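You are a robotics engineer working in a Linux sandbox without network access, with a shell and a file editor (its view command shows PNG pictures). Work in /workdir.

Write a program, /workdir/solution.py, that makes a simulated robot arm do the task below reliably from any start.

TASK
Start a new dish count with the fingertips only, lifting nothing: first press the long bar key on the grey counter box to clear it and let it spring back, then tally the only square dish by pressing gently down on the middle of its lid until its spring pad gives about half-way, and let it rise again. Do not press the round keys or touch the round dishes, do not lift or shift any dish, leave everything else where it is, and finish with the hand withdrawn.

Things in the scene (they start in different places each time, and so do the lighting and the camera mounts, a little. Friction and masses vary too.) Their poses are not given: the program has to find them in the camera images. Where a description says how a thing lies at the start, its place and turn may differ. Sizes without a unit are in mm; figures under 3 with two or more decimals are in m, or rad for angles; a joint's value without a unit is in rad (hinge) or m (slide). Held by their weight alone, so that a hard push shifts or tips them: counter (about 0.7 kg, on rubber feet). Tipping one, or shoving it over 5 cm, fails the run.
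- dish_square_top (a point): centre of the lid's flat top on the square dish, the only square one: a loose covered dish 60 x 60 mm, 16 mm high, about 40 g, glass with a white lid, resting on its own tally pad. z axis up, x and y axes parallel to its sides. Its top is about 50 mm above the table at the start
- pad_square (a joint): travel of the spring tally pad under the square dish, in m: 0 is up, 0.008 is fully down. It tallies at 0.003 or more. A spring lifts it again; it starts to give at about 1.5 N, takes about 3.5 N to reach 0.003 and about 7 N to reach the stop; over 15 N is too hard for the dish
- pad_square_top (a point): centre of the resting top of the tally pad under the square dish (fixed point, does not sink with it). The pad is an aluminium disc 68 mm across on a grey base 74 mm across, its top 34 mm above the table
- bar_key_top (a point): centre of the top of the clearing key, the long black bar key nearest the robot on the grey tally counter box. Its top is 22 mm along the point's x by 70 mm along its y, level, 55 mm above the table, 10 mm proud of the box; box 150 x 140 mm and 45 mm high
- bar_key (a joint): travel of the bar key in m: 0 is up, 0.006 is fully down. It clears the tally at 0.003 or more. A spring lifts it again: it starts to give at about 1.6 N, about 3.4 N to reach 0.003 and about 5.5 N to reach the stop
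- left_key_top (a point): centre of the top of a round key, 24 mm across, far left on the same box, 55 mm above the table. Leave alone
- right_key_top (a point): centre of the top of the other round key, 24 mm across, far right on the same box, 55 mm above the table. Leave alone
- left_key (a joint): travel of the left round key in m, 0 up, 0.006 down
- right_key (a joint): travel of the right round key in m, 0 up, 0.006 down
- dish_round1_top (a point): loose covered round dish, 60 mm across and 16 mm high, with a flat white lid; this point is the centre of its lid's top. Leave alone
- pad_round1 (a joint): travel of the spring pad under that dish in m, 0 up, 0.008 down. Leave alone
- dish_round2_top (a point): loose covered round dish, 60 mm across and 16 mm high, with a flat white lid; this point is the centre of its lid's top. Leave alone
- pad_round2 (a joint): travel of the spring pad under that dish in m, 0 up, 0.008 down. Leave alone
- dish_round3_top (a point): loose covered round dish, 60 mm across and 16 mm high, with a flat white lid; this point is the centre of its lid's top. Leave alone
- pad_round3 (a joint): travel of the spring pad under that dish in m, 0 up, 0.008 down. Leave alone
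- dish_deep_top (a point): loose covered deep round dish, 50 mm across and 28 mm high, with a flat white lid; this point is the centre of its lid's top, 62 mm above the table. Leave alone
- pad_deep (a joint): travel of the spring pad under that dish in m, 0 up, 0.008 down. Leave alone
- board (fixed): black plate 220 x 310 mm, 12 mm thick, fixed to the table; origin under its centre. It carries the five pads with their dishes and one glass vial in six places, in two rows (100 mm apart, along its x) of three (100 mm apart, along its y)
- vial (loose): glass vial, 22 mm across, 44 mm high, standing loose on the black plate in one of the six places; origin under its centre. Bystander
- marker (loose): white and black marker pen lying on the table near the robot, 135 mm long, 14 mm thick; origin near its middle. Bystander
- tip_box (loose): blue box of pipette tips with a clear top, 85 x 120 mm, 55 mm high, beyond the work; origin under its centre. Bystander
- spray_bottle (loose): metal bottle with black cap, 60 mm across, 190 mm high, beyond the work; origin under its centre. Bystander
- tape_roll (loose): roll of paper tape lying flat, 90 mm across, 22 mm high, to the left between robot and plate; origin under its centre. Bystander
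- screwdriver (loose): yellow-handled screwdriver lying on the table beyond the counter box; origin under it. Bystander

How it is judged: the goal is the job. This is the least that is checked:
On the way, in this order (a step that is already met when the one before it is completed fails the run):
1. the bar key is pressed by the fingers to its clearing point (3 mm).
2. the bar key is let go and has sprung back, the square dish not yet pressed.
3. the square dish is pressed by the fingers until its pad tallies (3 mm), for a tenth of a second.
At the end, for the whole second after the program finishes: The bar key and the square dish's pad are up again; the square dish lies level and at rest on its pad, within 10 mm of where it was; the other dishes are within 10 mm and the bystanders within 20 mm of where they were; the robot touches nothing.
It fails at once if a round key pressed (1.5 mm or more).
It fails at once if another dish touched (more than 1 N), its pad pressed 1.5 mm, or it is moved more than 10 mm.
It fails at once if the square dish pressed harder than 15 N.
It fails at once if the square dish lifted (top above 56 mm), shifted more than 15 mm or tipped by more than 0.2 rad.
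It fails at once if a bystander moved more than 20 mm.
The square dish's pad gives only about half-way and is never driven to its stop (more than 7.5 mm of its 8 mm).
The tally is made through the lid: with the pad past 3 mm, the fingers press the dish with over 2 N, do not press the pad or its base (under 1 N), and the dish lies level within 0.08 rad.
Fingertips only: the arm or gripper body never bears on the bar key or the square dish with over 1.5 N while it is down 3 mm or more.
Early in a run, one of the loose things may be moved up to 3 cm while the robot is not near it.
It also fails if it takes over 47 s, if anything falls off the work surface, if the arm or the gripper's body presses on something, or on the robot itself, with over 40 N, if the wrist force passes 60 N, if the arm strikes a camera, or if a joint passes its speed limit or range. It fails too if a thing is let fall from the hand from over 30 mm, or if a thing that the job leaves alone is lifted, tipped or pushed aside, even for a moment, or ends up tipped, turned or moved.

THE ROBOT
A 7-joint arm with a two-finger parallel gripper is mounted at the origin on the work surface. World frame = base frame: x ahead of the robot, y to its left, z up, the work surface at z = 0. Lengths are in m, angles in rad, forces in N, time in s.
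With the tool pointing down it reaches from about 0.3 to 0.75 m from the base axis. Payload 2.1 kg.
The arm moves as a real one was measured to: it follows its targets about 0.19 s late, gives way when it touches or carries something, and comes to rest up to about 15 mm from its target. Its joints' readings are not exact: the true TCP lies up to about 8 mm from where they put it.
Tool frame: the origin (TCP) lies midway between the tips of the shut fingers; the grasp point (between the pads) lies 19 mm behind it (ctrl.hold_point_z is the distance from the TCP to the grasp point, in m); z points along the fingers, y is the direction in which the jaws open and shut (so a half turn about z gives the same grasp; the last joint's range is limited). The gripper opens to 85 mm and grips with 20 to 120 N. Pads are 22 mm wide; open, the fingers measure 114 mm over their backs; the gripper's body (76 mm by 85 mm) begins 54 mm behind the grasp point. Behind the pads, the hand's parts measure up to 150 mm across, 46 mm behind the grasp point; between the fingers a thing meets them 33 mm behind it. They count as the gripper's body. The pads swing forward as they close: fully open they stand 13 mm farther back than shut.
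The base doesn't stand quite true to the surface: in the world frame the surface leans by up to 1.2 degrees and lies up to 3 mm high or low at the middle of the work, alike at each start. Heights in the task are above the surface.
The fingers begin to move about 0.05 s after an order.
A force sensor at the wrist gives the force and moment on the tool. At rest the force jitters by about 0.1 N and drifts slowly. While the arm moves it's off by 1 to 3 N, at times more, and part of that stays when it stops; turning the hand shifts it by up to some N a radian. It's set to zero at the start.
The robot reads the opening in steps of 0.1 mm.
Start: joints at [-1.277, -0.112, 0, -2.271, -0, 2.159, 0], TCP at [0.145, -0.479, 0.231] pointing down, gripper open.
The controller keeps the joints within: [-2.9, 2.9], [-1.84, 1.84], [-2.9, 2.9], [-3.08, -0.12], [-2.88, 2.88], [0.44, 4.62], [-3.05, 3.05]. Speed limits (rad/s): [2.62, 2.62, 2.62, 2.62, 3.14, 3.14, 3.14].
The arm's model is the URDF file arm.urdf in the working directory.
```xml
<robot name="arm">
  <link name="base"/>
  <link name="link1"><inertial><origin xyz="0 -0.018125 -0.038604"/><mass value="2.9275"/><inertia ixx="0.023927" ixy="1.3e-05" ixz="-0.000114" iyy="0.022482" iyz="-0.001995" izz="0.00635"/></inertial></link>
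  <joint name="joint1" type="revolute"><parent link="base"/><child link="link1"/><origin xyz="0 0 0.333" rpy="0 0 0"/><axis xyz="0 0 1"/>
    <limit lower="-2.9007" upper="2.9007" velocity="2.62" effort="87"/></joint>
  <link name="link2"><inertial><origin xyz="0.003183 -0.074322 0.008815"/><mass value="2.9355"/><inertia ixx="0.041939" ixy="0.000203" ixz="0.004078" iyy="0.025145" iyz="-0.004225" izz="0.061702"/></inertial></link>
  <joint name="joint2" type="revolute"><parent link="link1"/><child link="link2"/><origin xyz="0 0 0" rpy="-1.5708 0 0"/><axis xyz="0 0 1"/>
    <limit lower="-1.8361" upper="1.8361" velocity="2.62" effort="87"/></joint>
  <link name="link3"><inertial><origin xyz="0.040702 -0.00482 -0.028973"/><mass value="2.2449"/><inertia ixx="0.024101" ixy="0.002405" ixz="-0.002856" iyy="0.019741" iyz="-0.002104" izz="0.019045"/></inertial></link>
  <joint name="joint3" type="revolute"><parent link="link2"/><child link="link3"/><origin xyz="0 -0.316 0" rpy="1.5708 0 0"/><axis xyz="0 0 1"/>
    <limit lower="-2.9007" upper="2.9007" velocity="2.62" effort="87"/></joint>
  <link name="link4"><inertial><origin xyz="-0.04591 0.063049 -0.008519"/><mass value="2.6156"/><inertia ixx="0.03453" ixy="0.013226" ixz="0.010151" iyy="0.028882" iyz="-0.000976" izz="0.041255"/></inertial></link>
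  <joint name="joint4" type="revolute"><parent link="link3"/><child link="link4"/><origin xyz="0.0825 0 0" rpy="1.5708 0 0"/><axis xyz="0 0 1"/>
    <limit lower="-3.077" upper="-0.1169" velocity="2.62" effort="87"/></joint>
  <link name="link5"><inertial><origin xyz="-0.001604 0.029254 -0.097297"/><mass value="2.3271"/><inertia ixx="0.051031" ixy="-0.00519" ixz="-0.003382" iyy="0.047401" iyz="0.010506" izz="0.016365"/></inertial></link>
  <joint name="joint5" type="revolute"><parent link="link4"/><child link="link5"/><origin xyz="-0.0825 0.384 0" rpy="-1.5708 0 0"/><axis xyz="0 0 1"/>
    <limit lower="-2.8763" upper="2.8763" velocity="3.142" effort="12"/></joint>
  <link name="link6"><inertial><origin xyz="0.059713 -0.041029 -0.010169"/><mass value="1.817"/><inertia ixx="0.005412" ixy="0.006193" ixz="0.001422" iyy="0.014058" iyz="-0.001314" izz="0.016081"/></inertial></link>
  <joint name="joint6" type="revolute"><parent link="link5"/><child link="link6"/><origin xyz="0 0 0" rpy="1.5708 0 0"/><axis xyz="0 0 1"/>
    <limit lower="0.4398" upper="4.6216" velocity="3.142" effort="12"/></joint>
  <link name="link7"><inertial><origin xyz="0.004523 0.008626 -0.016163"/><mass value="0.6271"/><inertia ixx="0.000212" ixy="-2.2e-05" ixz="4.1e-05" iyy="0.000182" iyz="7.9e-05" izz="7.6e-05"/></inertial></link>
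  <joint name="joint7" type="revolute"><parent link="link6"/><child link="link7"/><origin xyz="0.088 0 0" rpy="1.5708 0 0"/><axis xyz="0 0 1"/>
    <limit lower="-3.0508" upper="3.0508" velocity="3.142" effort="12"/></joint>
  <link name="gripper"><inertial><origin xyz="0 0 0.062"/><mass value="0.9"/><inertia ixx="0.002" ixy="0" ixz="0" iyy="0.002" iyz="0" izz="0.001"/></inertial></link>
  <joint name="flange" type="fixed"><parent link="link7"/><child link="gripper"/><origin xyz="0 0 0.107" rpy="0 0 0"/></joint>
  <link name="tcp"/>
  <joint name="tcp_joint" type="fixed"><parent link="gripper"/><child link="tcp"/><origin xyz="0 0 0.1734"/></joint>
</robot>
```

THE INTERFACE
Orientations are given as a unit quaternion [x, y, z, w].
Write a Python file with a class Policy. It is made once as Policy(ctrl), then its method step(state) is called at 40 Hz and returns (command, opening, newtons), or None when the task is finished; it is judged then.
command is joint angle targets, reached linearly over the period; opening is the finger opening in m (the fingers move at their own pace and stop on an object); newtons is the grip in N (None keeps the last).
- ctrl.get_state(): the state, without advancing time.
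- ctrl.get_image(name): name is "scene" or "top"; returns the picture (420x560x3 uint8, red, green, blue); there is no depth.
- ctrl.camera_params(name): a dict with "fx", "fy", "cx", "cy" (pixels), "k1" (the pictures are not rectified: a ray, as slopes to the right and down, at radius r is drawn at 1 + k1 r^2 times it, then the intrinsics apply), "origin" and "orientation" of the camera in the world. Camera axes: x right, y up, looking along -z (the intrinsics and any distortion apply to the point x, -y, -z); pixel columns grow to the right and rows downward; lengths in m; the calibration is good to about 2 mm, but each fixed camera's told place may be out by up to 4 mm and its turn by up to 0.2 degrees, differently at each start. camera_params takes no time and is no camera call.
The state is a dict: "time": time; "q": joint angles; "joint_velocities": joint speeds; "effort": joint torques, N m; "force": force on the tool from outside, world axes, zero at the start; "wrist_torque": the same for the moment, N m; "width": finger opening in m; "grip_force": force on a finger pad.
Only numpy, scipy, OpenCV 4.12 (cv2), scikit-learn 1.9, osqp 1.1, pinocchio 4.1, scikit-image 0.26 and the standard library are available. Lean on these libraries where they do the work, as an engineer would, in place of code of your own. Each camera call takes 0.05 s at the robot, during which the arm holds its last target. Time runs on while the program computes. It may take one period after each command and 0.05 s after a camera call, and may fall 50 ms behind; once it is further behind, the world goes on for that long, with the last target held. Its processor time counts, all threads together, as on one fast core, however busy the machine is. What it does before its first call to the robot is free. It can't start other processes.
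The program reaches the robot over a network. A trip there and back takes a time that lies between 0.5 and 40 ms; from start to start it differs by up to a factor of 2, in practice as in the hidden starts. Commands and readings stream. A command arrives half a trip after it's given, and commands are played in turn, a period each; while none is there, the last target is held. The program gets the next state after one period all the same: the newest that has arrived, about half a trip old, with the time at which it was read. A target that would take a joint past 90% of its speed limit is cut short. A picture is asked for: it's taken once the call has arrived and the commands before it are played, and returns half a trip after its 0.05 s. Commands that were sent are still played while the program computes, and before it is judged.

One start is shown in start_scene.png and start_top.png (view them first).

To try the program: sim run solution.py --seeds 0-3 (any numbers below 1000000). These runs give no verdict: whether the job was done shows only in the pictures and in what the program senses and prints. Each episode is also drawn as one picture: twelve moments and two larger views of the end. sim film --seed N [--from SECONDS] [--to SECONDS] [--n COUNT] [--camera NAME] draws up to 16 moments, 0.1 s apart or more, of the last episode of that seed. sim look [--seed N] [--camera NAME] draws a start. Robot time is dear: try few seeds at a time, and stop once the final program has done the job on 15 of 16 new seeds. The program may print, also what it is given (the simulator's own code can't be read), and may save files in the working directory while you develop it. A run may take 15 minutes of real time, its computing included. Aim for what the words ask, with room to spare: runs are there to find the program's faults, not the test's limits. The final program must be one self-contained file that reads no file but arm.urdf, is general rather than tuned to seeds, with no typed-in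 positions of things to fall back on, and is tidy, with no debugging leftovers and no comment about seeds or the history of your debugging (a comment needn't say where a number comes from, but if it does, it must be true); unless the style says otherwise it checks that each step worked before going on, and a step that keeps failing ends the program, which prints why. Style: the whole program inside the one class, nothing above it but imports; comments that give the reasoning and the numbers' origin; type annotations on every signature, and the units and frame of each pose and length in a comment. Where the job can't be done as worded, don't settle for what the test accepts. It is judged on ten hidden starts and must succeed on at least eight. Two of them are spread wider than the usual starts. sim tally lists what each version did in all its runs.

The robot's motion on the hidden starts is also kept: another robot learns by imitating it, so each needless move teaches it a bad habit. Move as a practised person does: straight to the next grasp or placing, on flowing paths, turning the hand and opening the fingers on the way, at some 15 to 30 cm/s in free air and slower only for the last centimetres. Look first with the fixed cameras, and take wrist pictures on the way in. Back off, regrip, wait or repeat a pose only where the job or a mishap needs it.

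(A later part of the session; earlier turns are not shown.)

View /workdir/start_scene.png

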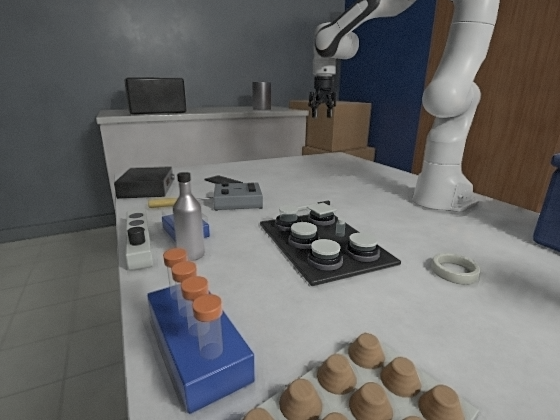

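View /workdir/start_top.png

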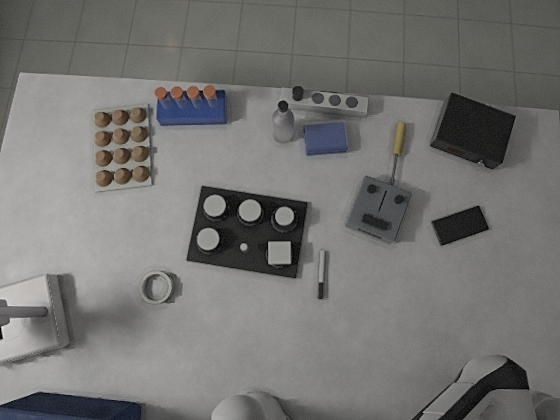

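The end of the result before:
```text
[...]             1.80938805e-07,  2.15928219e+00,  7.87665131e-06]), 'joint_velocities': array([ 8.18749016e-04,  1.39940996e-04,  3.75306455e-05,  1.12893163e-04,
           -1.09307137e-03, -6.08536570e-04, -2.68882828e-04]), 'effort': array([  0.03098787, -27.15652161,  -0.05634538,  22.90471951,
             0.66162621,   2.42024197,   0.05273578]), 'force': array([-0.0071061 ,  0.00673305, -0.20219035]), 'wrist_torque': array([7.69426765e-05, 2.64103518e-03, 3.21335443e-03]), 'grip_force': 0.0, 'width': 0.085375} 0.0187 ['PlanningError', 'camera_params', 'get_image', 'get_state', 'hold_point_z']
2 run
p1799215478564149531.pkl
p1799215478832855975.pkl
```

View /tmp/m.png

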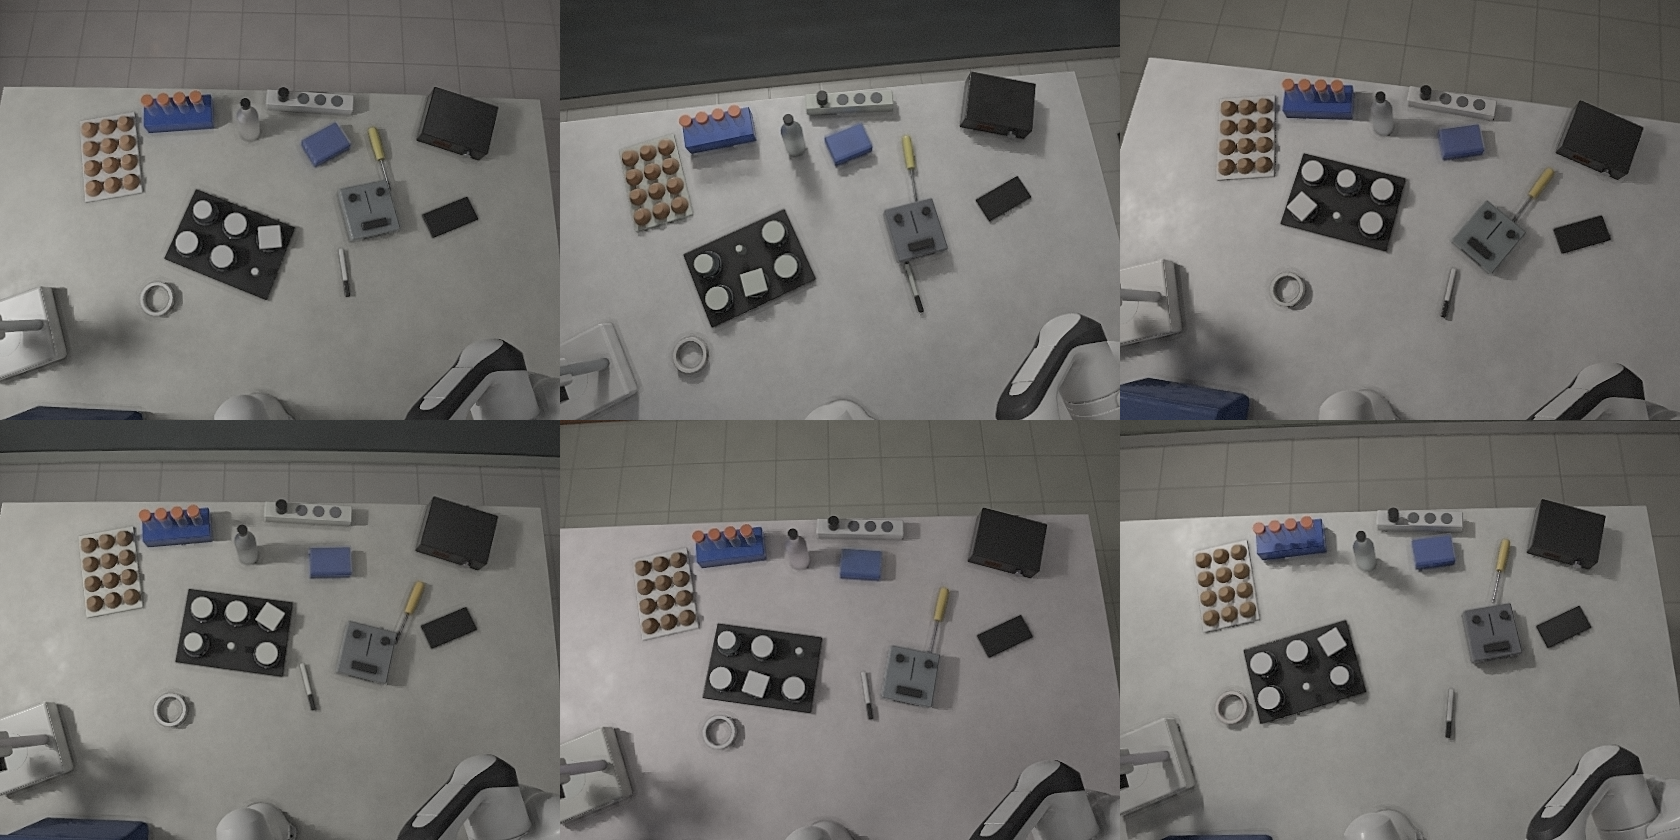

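```bash
cd /workdir; cat > /tmp/o.py <<'E'
import pickle,glob,cv2,numpy as np
from scipy.spatial.transform import Rotation as R
def proj(p,P):
    c=(P-p['origin'])@R.from_quat(p['orientation']).as_matrix()
    x=c[...,0]/-c[...,2]; y=c[...,1]/c[...,2]; s=1+p['k1']*(x*x+y*y)
    return np.stack([p['cx']+p['fx']*x*s,p['cy']+p['fy']*y*s],-1)
out=[]
for f in sorted(glob.glob('data/p*.pkl')):
    d=pickle.load(open(f,'rb')); row=[]
    for n in ('top','scene'):
        X,Y=np.meshgrid(np.arange(.75,.3,-.001),np.arange(.35,-.45,-.001),indexing='ij')
        uv=proj(d[n]['p'],np.stack([X,Y,X*0+.052],-1)).astype('f4')
        row.append(cv2.remap(d[n]['im'][0],uv[...,0],uv[...,1],cv2.INTER_CUBIC)[...,::-1])
    out.append(np.hstack(row))
    print((d['top']['im'][0].astype(float)-d['top']['im'][1]).std())
cv2.imwrite('/tmp/m.png',np.vstack(out))
E
python3 /tmp/o.py
```

View /tmp/m.png

```text
2.9852185922938324
2.778250066343365
```

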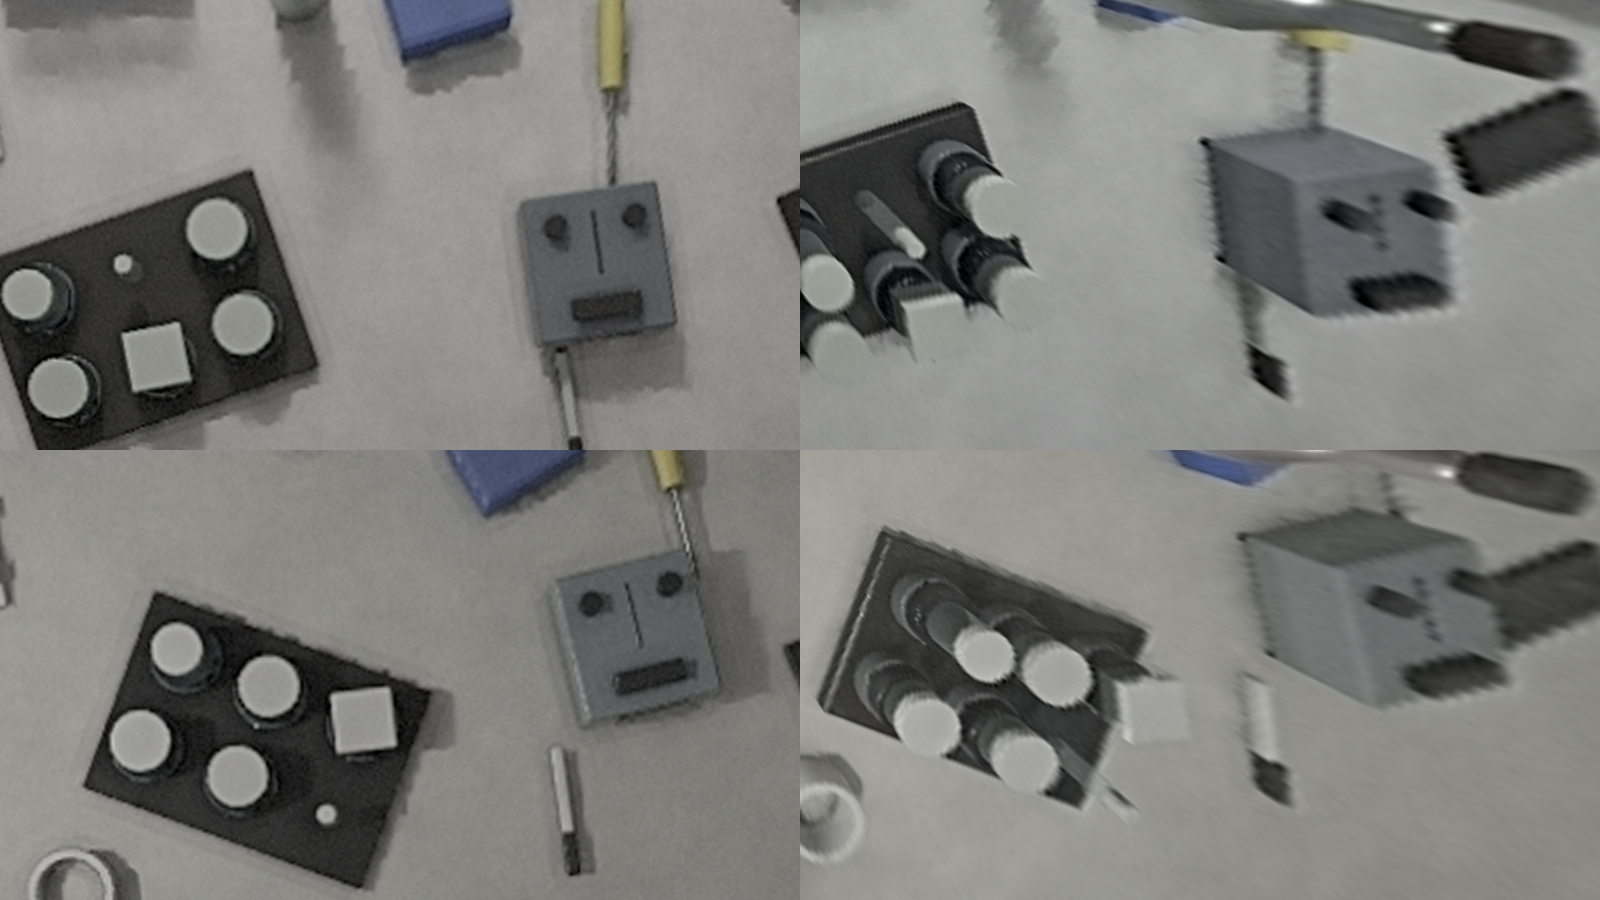

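```bash
cd /workdir; cat > v0.py <<'E'
import time, pickle
import cv2
import numpy as np
import pinocchio as pin
from scipy.interpolate import BPoly
from scipy.spatial.transform import Rotation

class Policy:
    DT=0.025
    def __init__(self, ctrl):
        self.ctrl=ctrl
        cv2.setNumThreads(1)
        self.model=pin.buildModelFromUrdf('arm.urdf'); self.data=self.model.createData(); self.tcp=self.model.getFrameId('tcp')
        self.patterns={'key':(self._counter,0.055,np.radians(np.arange(-90,91,10)),(0.04,0,0.064)),'lid':(self._lid,0.05,np.radians(np.arange(-45,45,10)),(0,0,0.04))}
        self.log=[]; self.ims=[]
        if ctrl: self.gen=self._job()
    @staticmethod
    def _counter(x,y):
        dark=((abs(x)<.011)&(abs(y)<.035))|(np.hypot(x-.086,abs(y)-.04)<.012)
        return 1.0-dark
    @staticmethod
    def _lid(x,y):
        return 1.0*((abs(x)<.03)&(abs(y)<.03))
    def _rect(self,gray,cam,x,y,z):
        pts=np.stack([x,y,np.full_like(x,z)],-1)
        c=(pts-cam['origin'])@Rotation.from_quat(cam['orientation']).as_matrix()
        u=c[...,0]/-c[...,2]; v=c[...,1]/c[...,2]; s=1+cam['k1']*(u*u+v*v)
        return cv2.remap(gray,(cam['cx']+cam['fx']*u*s).astype('f4'),(cam['cy']+cam['fy']*v*s).astype('f4'),cv2.INTER_LINEAR,borderMode=cv2.BORDER_REPLICATE)
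    def _draw(self,fn,cx,half,yaw,res):
        n=int(round(half/res)); g=(np.arange(4*(2*n+1))-(4*(2*n+1)-1)/2)*res/4
        X,Y=np.meshgrid(g,g,indexing='ij'); c,s=np.cos(yaw),np.sin(yaw)
        im=fn(c*X+s*Y+cx,-s*X+c*Y).astype('f4')
        return cv2.GaussianBlur(cv2.resize(im,(2*n+1,)*2,interpolation=cv2.INTER_AREA),(0,0),0.0015/res)
    def find(self,name,gray,cam):
        fn,z,yaws,(cx,_,half)=self.patterns[name]
        res=.004
        X,Y=np.meshgrid(np.arange(.22,.84,res),np.arange(-.6,.6,res),indexing='ij')
        view=self._rect(gray,cam,X,Y,z)
        best=(-1,)
        for yaw in yaws:
            t=self._draw(fn,cx,half*(0.85 if name=='key' else 1),yaw,res); n=len(t)//2
            _,sc,_,(j,i)=cv2.minMaxLoc(cv2.matchTemplate(view,t,cv2.TM_CCOEFF_NORMED))
            if sc>best[0]: best=(sc,X[i+n,j+n],Y[i+n,j+n],yaw)
        sc,x,y,yaw=best
        res=.002; t=self._draw(fn,cx,half,0,res); n=len(t)//2; m=n+6
        g=np.arange(-m,m+1)*res; A,B=np.meshgrid(g,g,indexing='ij'); c,s=np.cos(yaw),np.sin(yaw)
        patch=self._rect(gray,cam,x+c*A-s*B,y+s*A+c*B,z)
        w=np.array([[1,0,6],[0,1,6]],'f4')
        cc,w=cv2.findTransformECC(t,patch,w,cv2.MOTION_EUCLIDEAN,(3,30,1e-4),None,3)
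        b,a=(w@[n,n-cx/res,1]-m)*res
        return np.array([x+c*a-s*b,y+s*a+c*b,z]),yaw-np.arctan2(w[1,0],w[0,0]),sc,cc
    def _fk(self,q):
        pin.framesForwardKinematics(self.model,self.data,q); return self.data.oMf[self.tcp].copy()
    def _ik(self,p,q):
        R=Rotation.from_euler('xz',[np.pi,p[3]]).as_matrix()
        for _ in range(3):
            T=self._fk(q); e=np.r_[p[:3]-T.translation,pin.log3(R@T.rotation.T)]
            J=pin.computeFrameJacobian(self.model,self.data,q,self.tcp,pin.LOCAL_WORLD_ALIGNED)
            J[:,2]=0
            q=q+np.linalg.lstsq(J,e,rcond=None)[0]
        return q
    def step(self,st):
        self.st=st
        r=next(self.gen,None)
        if r is None:
            pickle.dump((self.log,self.ims),open(f'data/r{time.time_ns()}.pkl','wb'))
        return r
    def _tick(self,p,tag):
        self.v=(p-self.p)/self.DT; self.p=p
        self.qr=self._ik(p,self.qr)
        self.ql+= (self.qr-self.ql)*self.DT/0.19
        if self.integ: self.I+=1.5*self.DT*(self.ql-self.st['q'])
        cmd=self.qr+self.I
        self.pos=self._fk(self.st['q']).translation
        self.log.append(dict(self.st,ref=p.copy(),qr=self.qr,cmd=cmd,pos=self.pos,tag=tag,cpos=self._fk(cmd).translation))
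        yield cmd,0.0,20.
    def _move(self,g,vg,T,lift=0):
        b=BPoly.from_derivatives([0,T],[[self.p,self.v,np.zeros(4)],[g,vg,np.zeros(4)]])
        for k,t in enumerate(np.linspace(0,T,int(T/self.DT)+1)[1:]):
            s=t/T
            yield from self._tick(b(t)+np.array([0,0,lift*16*s*s*(1-s)**2,0]),'move')
    def _snap(self):
        im=self.ctrl.get_image('top'); self.ims.append((self.st['time'],'top',im,self.ctrl.camera_params('top'))); return im
    def _press(self,F):
        self.integ=False
        v=np.array([0,0,-.01,0]); 
        for _ in range(16): yield from self._tick(self.p+v*self.DT,'pre')
        f0=self.st['force'][2]
        while self.st['force'][2]-f0<F and self.p[2]>0.01:
            yield from self._tick(self.p+v*self.DT,'down')
        for _ in range(30): yield from self._tick(self.p,'hold')
        self.ims.append((self.st['time'],'scene',self.ctrl.get_image('scene'),self.ctrl.camera_params('scene')))
        self._snap()
        for _ in range(40): yield from self._tick(self.p-2*v*self.DT,'up')
        self.integ=True
    def _job(self):
        q=self.st['q']; T=self._fk(q); self.p=np.r_[T.translation,np.arctan2(T.rotation[1,0],T.rotation[0,0])]; self.v=np.zeros(4)
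        self.qr=q.copy(); self.ql=q.copy(); self.I=np.zeros(7); self.integ=True
        cam=self.ctrl.camera_params('top'); g=cv2.cvtColor(self._snap(),cv2.COLOR_RGB2GRAY).astype('f4')
        k=self.find('key',g,cam); l=self.find('lid',g,cam); print(k,l)
        yield from self._move(np.r_[k[0]+[0,0,.028],k[1]],np.array([0,0,-.01,0]),2.6,0.03)
        yield from self._press(6)
        yield from self._move(np.r_[l[0]+[0,0,.028],k[1]],np.array([0,0,-.01,0]),2.4,0.05)
        yield from self._press(4)
        yield from self._move(self.p+[-.03,0,.12,0],np.zeros(4),1.)
E
cat > /tmp/t.py <<'E'
import sys,glob,pickle,cv2,time,numpy as np
sys.path.insert(0,'/workdir')
from v0 import Policy
P=Policy(None)
S=[(d['top']['im'][0],d['top']['p']) for d in (pickle.load(open(f,'rb')) for f in sorted(glob.glob('data/p*.pkl')))]
S+=[(cv2.imread(f)[...,::-1],S[0][1]) for f in ['start_top.png']+[f'pics/look_{i}.png' for i in range(1,7)]]
for im,cam in S:
    g=cv2.cvtColor(np.ascontiguousarray(im),cv2.COLOR_RGB2GRAY).astype('f4');t=time.time()
    print(*[np.round(np.hstack(P.find(n,g,cam)),3) for n in('key','lid')],time.time()-t)
E
python3 /tmp/t.py
```

```text
[ 0.442 -0.257  0.055  0.146  0.823  0.849] [0.394 0.195 0.05  0.197 0.938 0.992] 0.11092233657836914
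[ 0.523 -0.301  0.055  0.247  0.849  0.924] [ 0.481 -0.013  0.05   0.11   0.972  0.986] 0.09076619148254395
[ 0.501 -0.304  0.055 -0.497  0.818  0.883] [ 0.447 -0.036  0.05  -0.094  0.971  0.99 ] 0.09254622459411621
[ 0.495 -0.303  0.055  0.117  0.875  0.922] [ 0.492 -0.015  0.05  -0.022  0.961  0.987] 0.09248661994934082
[ 0.442 -0.257  0.055  0.146  0.824  0.849] [0.394 0.195 0.05  0.197 0.939 0.992] 0.08858823776245117
[ 0.435 -0.251  0.055 -0.835  0.824  0.896] [ 0.602  0.214  0.05  -0.817  0.885  0.937] 0.09452438354492188
[ 0.435 -0.264  0.055 -0.364  0.867  0.897] [ 0.604 -0.028  0.05  -0.68   0.963  0.982] 0.0942087173461914
[ 0.375 -0.214  0.055 -0.314  0.859  0.899] [ 0.441  0.187  0.05  -0.428  0.958  0.983] 0.09834814071655273
[ 0.485 -0.306  0.055  0.047  0.828  0.863] [0.55  0.136 0.05  0.451 0.951 0.984] 0.09135293960571289
```

```bash
cd /workdir; sim run v0.py --seeds 0; cat > /tmp/d.py <<'E'
import sys,glob,pickle,numpy as np
np.set_printoptions(precision=2,suppress=True,linewidth=200,floatmode='fixed')
log,ims=pickle.load(open(sorted(glob.glob('/workdir/data/r*.pkl'))[int(sys.argv[1])],'rb'))
for i,l in enumerate(log):
    if i%(6 if l['tag']=='move' else int(sys.argv[2]))==0:
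        print(f"{l['time']:.2f} {l['tag']:5s} z={l['pos'][2]*1e3:.2f} ref={l['ref'][2]*1e3:.1f} e",(l['pos']-l['ref'][:3])*1e3,'c',(l['cpos']-l['pos'])*1e3,'F',l['force'],f"w{l['width']*1e3:.0f}")
E
python3 /tmp/d.py -1 3
```

```text
seed 0: ran (18.28 s)
  peaks (forces smoothed over 0.04 s; joint_speed as a share of its limit): {'wrist_N': 7.56, 'joint_speed': 0.28}
  printed:
    (array([ 0.52266375, -0.30101303,  0.055     ]), np.float64(0.2468814751614767), 0.8489699959754944, 0.9244809673134747) (array([ 0.48062117, -0.01264583,  0.05      ]), np.float64(0.11043360151895075), 0.9721145629882812, 0.9863256877232502)
seed 0 drawn, picture: /workdir/pics/film_3_0.png
1 run
0.00 move  z=230.74 ref=230.8 e [-0.00 -0.00 -0.04] c [0.00 0.00 0.04] F [0.00 0.00 0.00] w85
0.21 move  z=230.67 ref=232.3 e [-1.05 -0.43 -1.59] c [1.07 0.44 1.64] F [-0.06  0.06  0.11] w76
0.36 move  z=230.52 ref=234.3 e [-6.14 -2.65 -3.75] c [6.45 2.76 4.13] F [-0.03 -0.30 -0.00] w54
0.51 move  z=230.53 ref=235.2 e [-15.57  -7.35  -4.64] c [16.96  8.00  5.67] F [-0.69 -0.04 -0.18] w31
0.66 move  z=230.54 ref=233.8 e [-25.30 -13.17  -3.28] c [28.54 15.03  5.13] F [-1.02  0.02 -0.02] w7
0.81 move  z=230.70 ref=229.5 e [-33.28 -19.01   1.16] c [38.59 22.84  1.32] F [-1.54 -0.50 -0.08] w0
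0.96 move  z=229.66 ref=222.1 e [-39.70 -22.47   7.57] c [46.83 28.73 -5.11] F [-1.74 -0.79  0.13] w0
1.11 move  z=225.87 ref=211.6 e [-45.71 -21.15  14.30] c [ 54.47  29.51 -12.52] F [-1.19  0.05 -0.03] w0
1.26 move  z=220.20 ref=198.4 e [-50.38 -17.91  21.83] c [ 60.87  27.43 -21.62] F [-2.10 -0.05  0.20] w0
1.41 move  z=210.28 ref=183.1 e [-52.34 -14.82  27.21] c [ 64.59  24.64 -29.56] F [-2.26  0.60 -0.08] w0
1.56 move  z=193.60 ref=166.5 e [-52.41 -10.65  27.13] c [ 66.38  19.96 -32.41] F [-3.08  0.07  0.29] w0
1.71 move  z=173.85 ref=149.4 e [-49.89  -6.19  24.44] c [ 65.63  14.02 -32.25] F [-2.28 -0.24 -0.22] w0
1.86 move  z=154.51 ref=132.8 e [-43.13  -3.12  21.70] c [ 60.21   8.80 -31.52] F [-2.27 -1.77 -0.30] w0
2.01 move  z=135.43 ref=117.6 e [-33.33  -0.59  17.88] c [ 50.94   3.73 -29.01] F [-2.56 -1.69  0.07] w0
2.16 move  z=117.07 ref=104.4 e [-22.15   1.87  12.63] c [ 39.38  -1.49 -24.08] F [-3.51 -1.50 -0.41] w0
2.31 move  z=100.77 ref=94.1 e [-11.03   3.98   6.66] c [ 27.07  -6.41 -17.32] F [-3.15 -1.33  0.28] w0
2.46 move  z=87.97 ref=87.0 e [-1.62  4.84  0.97] c [15.88 -9.83 -9.90] F [-3.15 -1.97 -0.57] w0
2.61 move  z=79.59 ref=83.3 e [ 4.48  3.91 -3.70] c [  7.71 -10.81  -2.98] F [-3.20 -2.30 -0.46] w0
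2.68 pre   z=77.13 ref=82.5 e [ 5.76  2.81 -5.37] c [ 6.07 -9.93 -0.92] F [-3.39 -2.28 -0.55] w0
2.76 pre   z=75.83 ref=81.8 e [ 5.95  1.37 -5.92] c [ 5.87 -8.49 -0.38] F [-3.33 -2.11 -0.61] w0
2.83 pre   z=75.43 ref=81.0 e [ 5.56  0.11 -5.57] c [ 6.26 -7.24 -0.74] F [-3.58 -2.35 -0.18] w0
2.91 pre   z=75.50 ref=80.2 e [ 5.31 -0.67 -4.75] c [ 6.49 -6.46 -1.58] F [-3.57 -2.64 -0.04] w0
2.98 pre   z=75.53 ref=79.5 e [ 5.28 -0.95 -3.97] c [ 6.52 -6.17 -2.38] F [-3.57 -2.36  0.06] w0
3.06 down  z=75.47 ref=78.8 e [ 5.34 -1.02 -3.28] c [ 6.45 -6.10 -3.07] F [-3.54 -2.31 -0.04] w0
3.13 down  z=75.22 ref=78.0 e [ 5.42 -1.06 -2.78] c [ 6.35 -6.07 -3.60] F [-3.58 -2.21 -0.13] w0
3.21 down  z=74.68 ref=77.2 e [ 5.46 -1.06 -2.57] c [ 6.30 -6.06 -3.82] F [-3.59 -2.39 -0.11] w0
3.28 down  z=73.95 ref=76.5 e [ 5.48 -1.09 -2.55] c [ 6.27 -6.03 -3.85] F [-3.63 -2.39  0.07] w0
3.36 down  z=73.09 ref=75.8 e [ 5.49 -1.10 -2.66] c [ 6.25 -6.02 -3.75] F [-3.69 -2.52 -0.14] w0
3.43 down  z=72.18 ref=75.0 e [ 5.49 -1.10 -2.82] c [ 6.24 -6.02 -3.61] F [-3.68 -2.35  0.06] w0
3.51 down  z=71.33 ref=74.2 e [ 5.51 -1.08 -2.92] c [ 6.20 -6.04 -3.52] F [-3.59 -2.20 -0.18] w0
3.58 down  z=70.51 ref=73.5 e [ 5.53 -1.12 -2.99] c [ 6.17 -6.00 -3.47] F [-3.66 -2.39  0.02] w0
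3.66 down  z=69.71 ref=72.8 e [ 5.53 -1.12 -3.04] c [ 6.16 -6.00 -3.43] F [-3.69 -2.43 -0.15] w0
3.73 down  z=68.99 ref=72.0 e [ 5.56 -1.15 -3.01] c [ 6.12 -5.97 -3.47] F [-3.62 -2.32 -0.13] w0
3.81 down  z=68.28 ref=71.2 e [ 5.61 -1.16 -2.97] c [ 6.06 -5.96 -3.53] F [-3.67 -2.45 -0.26] w0
3.88 down  z=67.51 ref=70.5 e [ 5.60 -1.16 -2.99] c [ 6.05 -5.96 -3.53] F [-3.55 -2.46 -0.06] w0
3.96 down  z=66.79 ref=69.7 e [ 5.63 -1.18 -2.96] c [ 6.01 -5.94 -3.57] F [-3.62 -2.32  0.05] w0
4.03 down  z=66.04 ref=69.0 e [ 5.62 -1.21 -2.96] c [ 6.01 -5.91 -3.58] F [-3.83 -2.19  0.15] w0
4.11 down  z=65.31 ref=68.2 e [ 5.67 -1.20 -2.94] c [ 5.95 -5.92 -3.61] F [-3.55 -2.25  0.05] w0
4.18 down  z=64.55 ref=67.5 e [ 5.65 -1.25 -2.95] c [ 5.96 -5.87 -3.62] F [-3.58 -2.47 -0.09] w0
4.26 down  z=63.78 ref=66.7 e [ 5.66 -1.23 -2.97] c [ 5.93 -5.89 -3.61] F [-3.40 -2.49  0.09] w0
4.33 down  z=63.03 ref=66.0 e [ 5.69 -1.23 -2.97] c [ 5.90 -5.89 -3.63] F [-3.69 -2.34 -0.07] w0
4.41 down  z=62.26 ref=65.2 e [ 5.68 -1.25 -2.99] c [ 5.89 -5.87 -3.62] F [-3.65 -2.16 -0.05] w0
4.48 down  z=61.50 ref=64.5 e [ 5.69 -1.26 -3.00] c [ 5.86 -5.86 -3.63] F [-3.64 -2.23 -0.11] w0
4.56 down  z=60.94 ref=63.7 e [ 5.76 -1.26 -2.81] c [ 5.79 -5.86 -3.83] F [-3.96 -1.99  1.49] w-0
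4.63 down  z=60.88 ref=63.0 e [ 5.75 -1.25 -2.12] c [ 5.78 -5.87 -4.53] F [-4.26 -1.99  1.88] w-0
4.71 down  z=60.87 ref=62.2 e [ 5.73 -1.26 -1.38] c [ 5.79 -5.85 -5.29] F [-4.31 -2.14  1.79] w-0
4.78 down  z=60.84 ref=61.5 e [ 5.75 -1.25 -0.66] c [ 5.76 -5.87 -6.02] F [-4.37 -2.12  1.68] w-0
4.86 down  z=60.62 ref=60.7 e [ 5.73 -1.25 -0.13] c [ 5.77 -5.86 -6.56] F [-4.40 -2.16  1.85] w-0
4.93 down  z=60.24 ref=60.0 e [ 5.76 -1.27  0.24] c [ 5.73 -5.84 -6.96] F [-4.34 -1.89  2.15] w-0
5.01 down  z=59.79 ref=59.2 e [ 5.77 -1.28  0.54] c [ 5.70 -5.84 -7.27] F [-4.44 -2.13  2.32] w-0
5.08 down  z=59.28 ref=58.5 e [ 5.77 -1.27  0.78] c [ 5.69 -5.84 -7.52] F [-4.58 -2.04  2.61] w-0
5.16 down  z=58.85 ref=57.7 e [ 5.78 -1.29  1.10] c [ 5.67 -5.82 -7.86] F [-4.95 -2.09  2.71] w-0
5.23 down  z=58.48 ref=57.0 e [ 5.77 -1.33  1.48] c [ 5.67 -5.79 -8.25] F [-4.74 -2.06  3.28] w-0
5.31 down  z=58.13 ref=56.2 e [ 5.81 -1.29  1.88] c [ 5.61 -5.82 -8.66] F [-4.82 -1.96  3.21] w-0
5.38 down  z=57.75 ref=55.5 e [ 5.79 -1.31  2.25] c [ 5.62 -5.80 -9.05] F [-4.82 -1.74  3.65] w-0
5.46 down  z=57.39 ref=54.7 e [ 5.82 -1.33  2.64] c [ 5.58 -5.78 -9.45] F [-5.11 -1.98  3.85] w-0
5.53 down  z=56.98 ref=54.0 e [ 5.80 -1.32  2.98] c [ 5.59 -5.79 -9.81] F [-5.01 -1.84  3.93] w-0
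5.61 down  z=56.57 ref=53.2 e [ 5.81 -1.32  3.32] c [  5.57  -5.79 -10.16] F [-5.05 -1.61  4.35] w-0
5.68 down  z=56.19 ref=52.5 e [ 5.82 -1.31  3.69] c [  5.54  -5.80 -10.54] F [-5.04 -1.64  4.65] w-0
5.76 down  z=55.80 ref=51.7 e [ 5.83 -1.32  4.05] c [  5.51  -5.79 -10.92] F [-5.17 -1.73  4.69] w-0
5.83 down  z=55.38 ref=51.0 e [ 5.80 -1.34  4.38] c [  5.53  -5.76 -11.27] F [-5.27 -1.59  4.83] w-0
5.91 down  z=55.01 ref=50.2 e [ 5.81 -1.35  4.76] c [  5.51  -5.76 -11.66] F [-5.33 -1.50  5.14] w-0
5.98 hold  z=54.87 ref=50.2 e [ 5.85 -1.40  4.62] c [  5.47  -5.71 -11.52] F [-6.21 -0.99  6.85] w-0
6.06 hold  z=54.87 ref=50.2 e [ 5.84 -1.41  4.62] c [  5.48  -5.70 -11.52] F [-6.00 -1.04  7.16] w-0
6.13 hold  z=54.87 ref=50.2 e [ 5.84 -1.41  4.62] c [  5.48  -5.70 -11.52] F [-6.16 -1.02  7.02] w-0
6.21 hold  z=54.88 ref=50.2 e [ 5.85 -1.39  4.63] c [  5.47  -5.72 -11.53] F [-6.13 -1.02  6.89] w-0
6.28 hold  z=54.86 ref=50.2 e [ 5.83 -1.41  4.61] c [  5.49  -5.70 -11.51] F [-6.24 -0.97  6.90] w-0
6.36 hold  z=54.87 ref=50.2 e [ 5.87 -1.37  4.62] c [  5.45  -5.74 -11.52] F [-6.04 -1.00  6.87] w-0
6.43 hold  z=54.87 ref=50.2 e [ 5.84 -1.42  4.62] c [  5.48  -5.69 -11.52] F [-6.11 -1.02  7.02] w-0
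6.51 hold  z=54.86 ref=50.2 e [ 5.84 -1.40  4.61] c [  5.48  -5.70 -11.51] F [-6.15 -1.07  7.00] w-0
6.58 hold  z=54.85 ref=50.2 e [ 5.84 -1.39  4.60] c [  5.48  -5.72 -11.50] F [-5.97 -0.96  7.05] w-0
6.66 hold  z=54.87 ref=50.2 e [ 5.85 -1.39  4.62] c [  5.47  -5.72 -11.52] F [-6.08 -0.93  7.00] w-0
6.86 up    z=54.87 ref=51.7 e [ 5.85 -1.40  3.12] c [ 5.50 -5.71 -9.99] F [-6.25 -1.01  6.95] w-0
6.93 up    z=54.86 ref=53.2 e [ 5.84 -1.38  1.61] c [ 5.53 -5.73 -8.46] F [-6.03 -0.98  7.04] w-0
7.01 up    z=54.87 ref=54.7 e [ 5.85 -1.39  0.12] c [ 5.55 -5.72 -6.94] F [-6.03 -1.09  7.06] w-0
7.08 up    z=54.86 ref=56.2 e [ 5.84 -1.38 -1.39] c [ 5.58 -5.73 -5.39] F [-5.91 -1.03  6.84] w-0
7.16 up    z=54.86 ref=57.7 e [ 5.85 -1.38 -2.89] c [ 5.60 -5.73 -3.86] F [-6.15 -0.87  6.87] w-0
7.23 up    z=54.90 ref=59.2 e [ 5.89 -1.42 -4.35] c [ 5.59 -5.69 -2.38] F [-6.35 -0.78  6.56] w-0
7.31 up    z=54.91 ref=60.7 e [ 5.90 -1.45 -5.84] c [ 5.60 -5.67 -0.86] F [-6.50 -0.71  6.23] w-0
7.38 up    z=54.94 ref=62.2 e [ 5.93 -1.42 -7.31] c [ 5.60 -5.70  0.64] F [-6.63 -0.78  5.87] w-0
7.46 up    z=54.99 ref=63.7 e [ 5.95 -1.45 -8.76] c [ 5.60 -5.67  2.12] F [-6.76 -0.60  5.19] w-0
7.53 up    z=55.10 ref=65.2 e [  5.99  -1.48 -10.15] c [ 5.58 -5.64  3.53] F [-7.11 -0.32  4.96] w-0
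7.61 up    z=55.42 ref=66.7 e [  6.14  -1.53 -11.33] c [ 5.46 -5.59  4.74] F [-8.10  0.16  4.58] w-0
7.68 up    z=55.84 ref=68.2 e [  6.27  -1.65 -12.41] c [ 5.35 -5.47  5.85] F [-7.56 -0.37  4.63] w-0
7.76 up    z=56.58 ref=69.7 e [  6.57  -1.84 -13.17] c [ 5.08 -5.29  6.64] F [-7.69 -0.01  4.15] w-0
7.83 move  z=57.43 ref=71.6 e [  6.90  -2.03 -14.17] c [ 4.26 -4.95  8.47] F [-6.82 -0.32  3.76] w-0
7.98 move  z=59.58 ref=79.0 e [  7.97  -4.00 -19.41] c [ 1.63 -2.40 16.53] F [-5.91 -0.82  2.08] w-0
8.13 move  z=63.98 ref=89.6 e [ 10.63 -10.79 -25.65] c [-2.94  5.57 26.28] F [-3.69 -2.44 -0.66] w0
8.28 move  z=73.06 ref=101.6 e [ 14.29 -22.53 -28.51] c [-9.30 19.80 32.96] F [-3.53 -2.64 -0.79] w0
8.43 move  z=87.92 ref=113.2 e [ 17.47 -34.53 -25.25] c [-16.01  35.68  32.77] F [-3.86 -3.55 -0.26] w0
8.58 move  z=104.63 ref=123.1 e [ 18.83 -42.41 -18.51] c [-21.50  47.95  27.56] F [-3.38 -2.96 -0.57] w0
8.73 move  z=119.24 ref=130.5 e [ 18.22 -45.63 -11.26] c [-25.13  55.00  20.34] F [-2.77 -2.68  0.67] w0
8.88 move  z=129.67 ref=134.6 e [ 15.87 -45.66  -4.94] c [-26.58  57.65  13.09] F [-3.63 -2.64 -0.12] w0
9.03 move  z=135.40 ref=135.2 e [ 11.24 -43.28   0.23] c [-24.81  56.57   6.63] F [-3.53 -3.04  1.49] w0
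9.18 move  z=137.25 ref=132.2 e [  4.82 -39.02   5.08] c [-19.72  52.45   0.49] F [-3.56 -2.60  0.31] w0
9.33 move  z=135.87 ref=125.9 e [ -1.66 -33.38   9.93] c [-12.84  46.15  -5.58] F [-3.27 -2.25 -0.08] w0
9.48 move  z=130.94 ref=117.1 e [ -5.04 -26.86  13.82] c [ -7.90  38.54 -10.65] F [-3.94 -2.09  0.72] w0
9.63 move  z=122.26 ref=106.7 e [ -7.02 -19.20  15.61] c [ -3.76  29.49 -13.49] F [-2.98 -2.25  0.37] w0
9.78 move  z=113.08 ref=95.8 e [ -9.16 -10.94  17.28] c [  0.90  19.57 -16.14] F [-3.72 -1.82 -0.08] w0
9.93 move  z=104.65 ref=86.1 e [-10.71  -3.36  18.52] c [  5.26  10.14 -18.80] F [-4.21 -1.57 -0.18] w0
10.08 move  z=94.75 ref=79.5 e [-10.52   2.00  15.25] c [  7.77   2.89 -17.15] F [-3.58 -1.56 -0.03] w0
10.23 pre   z=84.29 ref=77.2 e [-9.49  3.53  7.04] c [ 7.97  0.51 -9.57] F [-4.03 -2.06 -0.10] w0
10.31 pre   z=79.73 ref=76.5 e [-9.38  3.52  3.23] c [ 7.85  0.51 -5.74] F [-3.57 -2.70 -0.37] w0
10.38 pre   z=76.33 ref=75.8 e [-9.49  3.51  0.58] c [ 7.96  0.52 -3.08] F [-3.71 -2.38 -0.51] w0
10.46 pre   z=74.31 ref=75.0 e [-9.57  3.49 -0.69] c [ 8.03  0.54 -1.80] F [-3.55 -2.30 -0.39] w0
10.53 pre   z=73.41 ref=74.2 e [-9.50  3.52 -0.84] c [ 7.95  0.51 -1.64] F [-3.50 -2.31 -0.15] w0
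10.61 down  z=73.14 ref=73.5 e [-9.35  3.51 -0.36] c [ 7.79  0.51 -2.11] F [-3.64 -2.43 -0.09] w0
10.68 down  z=73.11 ref=72.8 e [-9.14  3.50  0.36] c [ 7.57  0.52 -2.82] F [-3.45 -2.25  0.13] w0
10.76 down  z=73.00 ref=72.0 e [-8.99  3.51  1.00] c [ 7.41  0.51 -3.45] F [-3.70 -2.45  0.19] w0
10.83 down  z=72.68 ref=71.2 e [-8.89  3.50  1.43] c [ 7.31  0.52 -3.86] F [-3.69 -2.38  0.13] w0
10.91 down  z=72.15 ref=70.5 e [-8.82  3.49  1.65] c [ 7.23  0.52 -4.07] F [-3.35 -2.33  0.14] w0
10.98 down  z=71.48 ref=69.7 e [-8.76  3.49  1.73] c [ 7.16  0.52 -4.14] F [-3.46 -2.29  0.03] w0
11.06 down  z=70.66 ref=69.0 e [-8.77  3.49  1.66] c [ 7.16  0.51 -4.06] F [-3.43 -2.39  0.00] w0
11.13 down  z=69.83 ref=68.2 e [-8.77  3.49  1.58] c [ 7.16  0.51 -3.97] F [-3.61 -2.54 -0.06] w0
11.21 down  z=69.03 ref=67.5 e [-8.74  3.49  1.53] c [ 7.12  0.51 -3.90] F [-3.70 -2.11 -0.22] w0
11.28 down  z=68.24 ref=66.7 e [-8.73  3.49  1.49] c [ 7.10  0.50 -3.86] F [-3.74 -2.38 -0.09] w0
11.36 down  z=67.49 ref=66.0 e [-8.71  3.49  1.49] c [ 7.07  0.50 -3.84] F [-3.82 -2.29 -0.06] w0
11.43 down  z=66.74 ref=65.2 e [-8.70  3.47  1.49] c [ 7.06  0.52 -3.83] F [-3.61 -2.17 -0.20] w0
11.51 down  z=66.03 ref=64.5 e [-8.68  3.49  1.53] c [ 7.03  0.50 -3.86] F [-3.59 -2.26 -0.23] w0
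11.58 down  z=65.34 ref=63.7 e [-8.64  3.50  1.59] c [ 6.98  0.49 -3.90] F [-3.62 -2.22 -0.09] w0
11.66 down  z=64.63 ref=63.0 e [-8.60  3.48  1.63] c [ 6.94  0.50 -3.93] F [-3.58 -2.36  0.23] w0
11.73 down  z=63.89 ref=62.2 e [-8.61  3.47  1.64] c [ 6.94  0.50 -3.94] F [-3.30 -2.34 -0.00] w0
11.81 down  z=63.16 ref=61.5 e [-8.60  3.47  1.66] c [ 6.92  0.50 -3.95] F [-3.60 -2.29  0.03] w0
11.88 down  z=62.44 ref=60.7 e [-8.58  3.47  1.69] c [ 6.89  0.50 -3.97] F [-3.63 -2.39 -0.09] w0
11.96 down  z=61.73 ref=60.0 e [-8.54  3.47  1.73] c [ 6.85  0.50 -3.99] F [-3.27 -2.30 -0.07] w0
12.03 down  z=61.01 ref=59.2 e [-8.54  3.49  1.76] c [ 6.84  0.47 -4.01] F [-3.50 -2.48 -0.18] w0
12.11 down  z=60.25 ref=58.5 e [-8.54  3.47  1.75] c [ 6.84  0.49 -3.99] F [-3.46 -2.35 -0.00] w0
12.18 down  z=59.55 ref=57.7 e [-8.51  3.46  1.80] c [ 6.79  0.50 -4.02] F [-3.51 -2.20  0.02] w0
12.26 down  z=58.80 ref=57.0 e [-8.52  3.47  1.80] c [ 6.80  0.49 -4.02] F [-3.51 -2.02 -0.00] w0
12.33 down  z=58.09 ref=56.2 e [-8.48  3.45  1.84] c [ 6.75  0.50 -4.05] F [-3.50 -2.03  0.24] w0
12.41 down  z=57.36 ref=55.5 e [-8.48  3.47  1.86] c [ 6.75  0.48 -4.05] F [-3.85 -2.09 -0.06] w0
12.48 down  z=56.62 ref=54.7 e [-8.50  3.46  1.87] c [ 6.76  0.48 -4.05] F [-3.59 -2.09  0.17] w0
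12.56 down  z=55.88 ref=54.0 e [-8.50  3.44  1.88] c [ 6.75  0.50 -4.05] F [-3.57 -2.06  0.04] w0
12.63 down  z=55.18 ref=53.2 e [-8.47  3.44  1.93] c [ 6.71  0.50 -4.09] F [-3.67 -2.09  0.25] w0
12.71 down  z=54.44 ref=52.5 e [-8.47  3.46  1.94] c [ 6.71  0.48 -4.09] F [-3.54 -2.30  0.08] w0
12.78 down  z=53.72 ref=51.7 e [-8.46  3.44  1.97] c [ 6.70  0.49 -4.11] F [-3.65 -2.15  0.12] w0
12.86 down  z=52.98 ref=51.0 e [-8.49  3.44  1.98] c [ 6.72  0.49 -4.10] F [-3.62 -2.24 -0.02] w0
12.93 down  z=52.26 ref=50.2 e [-8.48  3.44  2.01] c [ 6.70  0.49 -4.12] F [-3.61 -2.25 -0.03] w0
13.01 down  z=51.51 ref=49.5 e [-8.50  3.45  2.01] c [ 6.71  0.47 -4.11] F [-3.37 -2.49  0.11] w0
13.08 down  z=50.79 ref=48.7 e [-8.49  3.45  2.04] c [ 6.70  0.47 -4.13] F [-3.34 -2.24  0.18] w0
13.16 down  z=50.07 ref=48.0 e [-8.49  3.41  2.07] c [ 6.69  0.50 -4.14] F [-3.50 -2.31  0.12] w0
13.23 down  z=49.47 ref=47.2 e [-8.43  3.44  2.22] c [ 6.62  0.47 -4.28] F [-3.85 -2.20  1.40] w-0
13.31 down  z=49.38 ref=46.5 e [-8.20  3.46  2.88] c [ 6.39  0.45 -4.93] F [-3.86 -2.28  1.60] w-0
13.38 down  z=49.44 ref=45.7 e [-7.98  3.42  3.69] c [ 6.16  0.49 -5.72] F [-3.89 -2.24  1.58] w-0
13.46 down  z=49.34 ref=45.0 e [-7.82  3.42  4.34] c [ 5.99  0.48 -6.37] F [-4.03 -2.16  1.77] w-0
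13.53 down  z=49.03 ref=44.2 e [-7.73  3.42  4.78] c [ 5.90  0.48 -6.79] F [-4.05 -2.03  1.84] w-0
13.61 down  z=48.58 ref=43.5 e [-7.63  3.42  5.08] c [ 5.79  0.48 -7.09] F [-4.02 -2.15  2.24] w-0
13.68 down  z=48.10 ref=42.7 e [-7.56  3.41  5.35] c [ 5.72  0.48 -7.34] F [-3.96 -2.16  2.53] w-0
13.76 down  z=47.66 ref=42.0 e [-7.46  3.41  5.66] c [ 5.61  0.48 -7.64] F [-4.10 -2.24  2.76] w-0
13.83 down  z=47.28 ref=41.2 e [-7.36  3.42  6.03] c [ 5.50  0.47 -8.00] F [-4.34 -2.30  3.02] w-0
13.91 down  z=46.94 ref=40.5 e [-7.23  3.40  6.44] c [ 5.37  0.49 -8.40] F [-4.25 -2.18  3.50] w-0
13.98 down  z=46.62 ref=39.7 e [-7.10  3.41  6.87] c [ 5.23  0.47 -8.82] F [-4.35 -2.16  3.76] w-0
14.06 down  z=46.27 ref=39.0 e [-6.99  3.40  7.27] c [ 5.11  0.48 -9.21] F [-4.33 -1.97  3.89] w-0
14.13 hold  z=45.91 ref=39.0 e [-6.89  3.40  6.91] c [ 5.01  0.48 -8.84] F [-4.30 -2.08  4.04] w-0
14.21 hold  z=45.54 ref=39.0 e [-6.78  3.38  6.54] c [ 4.91  0.49 -8.47] F [-4.33 -2.16  4.45] w-0
14.28 hold  z=45.29 ref=39.0 e [-6.71  3.38  6.29] c [ 4.83  0.50 -8.22] F [-4.50 -2.10  4.39] w-0
14.36 hold  z=45.19 ref=39.0 e [-6.70  3.38  6.19] c [ 4.82  0.49 -8.12] F [-4.53 -2.17  4.44] w-0
14.43 hold  z=45.22 ref=39.0 e [-6.63  3.38  6.22] c [ 4.75  0.49 -8.16] F [-4.40 -2.32  4.33] w-0
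14.51 hold  z=45.21 ref=39.0 e [-6.62  3.40  6.21] c [ 4.75  0.48 -8.14] F [-4.43 -2.00  4.58] w-0
14.58 hold  z=45.22 ref=39.0 e [-6.63  3.38  6.22] c [ 4.75  0.49 -8.16] F [-4.37 -2.01  4.40] w-0
14.66 hold  z=45.20 ref=39.0 e [-6.63  3.40  6.20] c [ 4.76  0.48 -8.13] F [-4.58 -2.15  4.50] w-0
14.73 hold  z=45.23 ref=39.0 e [-6.61  3.38  6.23] c [ 4.74  0.49 -8.16] F [-4.36 -2.14  4.56] w-0
14.81 hold  z=45.21 ref=39.0 e [-6.62  3.38  6.21] c [ 4.75  0.49 -8.15] F [-4.32 -2.10  4.54] w-0
15.02 up    z=45.21 ref=40.5 e [-6.62  3.39  4.71] c [ 4.76  0.49 -6.67] F [-4.60 -2.19  4.51] w-0
15.09 up    z=45.22 ref=42.0 e [-6.61  3.39  3.22] c [ 4.75  0.50 -5.20] F [-4.50 -2.13  4.59] w-0
15.17 up    z=45.21 ref=43.5 e [-6.63  3.38  1.71] c [ 4.79  0.52 -3.72] F [-4.53 -2.13  4.55] w-0
15.24 up    z=45.24 ref=45.0 e [-6.58  3.38  0.24] c [ 4.75  0.52 -2.27] F [-4.35 -2.07  4.47] w-0
15.32 up    z=45.38 ref=46.5 e [-6.33  3.36 -1.12] c [ 4.52  0.55 -0.93] F [-4.46 -2.27  4.31] w-0
15.39 up    z=45.65 ref=48.0 e [-5.87  3.37 -2.35] c [4.07 0.55 0.28] F [-4.38 -2.35  4.13] w-0
15.47 up    z=45.99 ref=49.5 e [-5.27  3.37 -3.51] c [3.48 0.55 1.41] F [-4.35 -2.23  3.79] w-0
15.54 up    z=46.37 ref=51.0 e [-4.64  3.35 -4.63] c [2.87 0.58 2.51] F [-4.38 -2.30  3.68] w-0
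15.62 up    z=46.69 ref=52.5 e [-4.08  3.34 -5.81] c [2.31 0.60 3.66] F [-3.95 -2.30  3.53] w-0
15.69 up    z=47.07 ref=54.0 e [-3.55  3.36 -6.93] c [1.80 0.59 4.76] F [-4.10 -2.26  2.93] w-0
15.77 up    z=47.60 ref=55.5 e [-3.05  3.33 -7.90] c [1.32 0.62 5.71] F [-3.96 -2.25  2.84] w-0
15.84 up    z=48.28 ref=57.0 e [-2.63  3.33 -8.72] c [0.91 0.63 6.51] F [-4.02 -2.03  2.10] w-0
15.92 up    z=49.03 ref=58.5 e [-2.17  3.30 -9.47] c [0.46 0.66 7.23] F [-3.94 -2.13  1.67] w-0
16.07 move  z=50.25 ref=63.2 e [ -0.98   3.31 -12.98] c [-0.41  0.05 12.07] F [-3.50 -2.32 -0.19] w0
16.22 move  z=51.47 ref=78.6 e [  2.63   3.30 -27.15] c [-3.97 -0.64 28.76] F [-3.63 -2.33 -0.55] w0
16.37 move  z=59.11 ref=106.1 e [  8.43   3.34 -46.94] c [-10.72  -1.36  52.87] F [-3.46 -2.87 -1.13] w0
16.52 move  z=80.61 ref=138.0 e [ 14.13   3.42 -57.42] c [-18.90  -2.11  68.85] F [-3.50 -1.65 -0.78] w0
16.67 move  z=116.48 ref=164.2 e [ 15.51   3.59 -47.68] c [-23.49  -2.99  63.69] F [-3.38 -1.88  0.10] w0
16.82 move  z=157.30 ref=177.2 e [ 10.84   3.37 -19.90] c [-20.99  -3.49  37.37] F [-3.27 -1.92  1.08] w0
```

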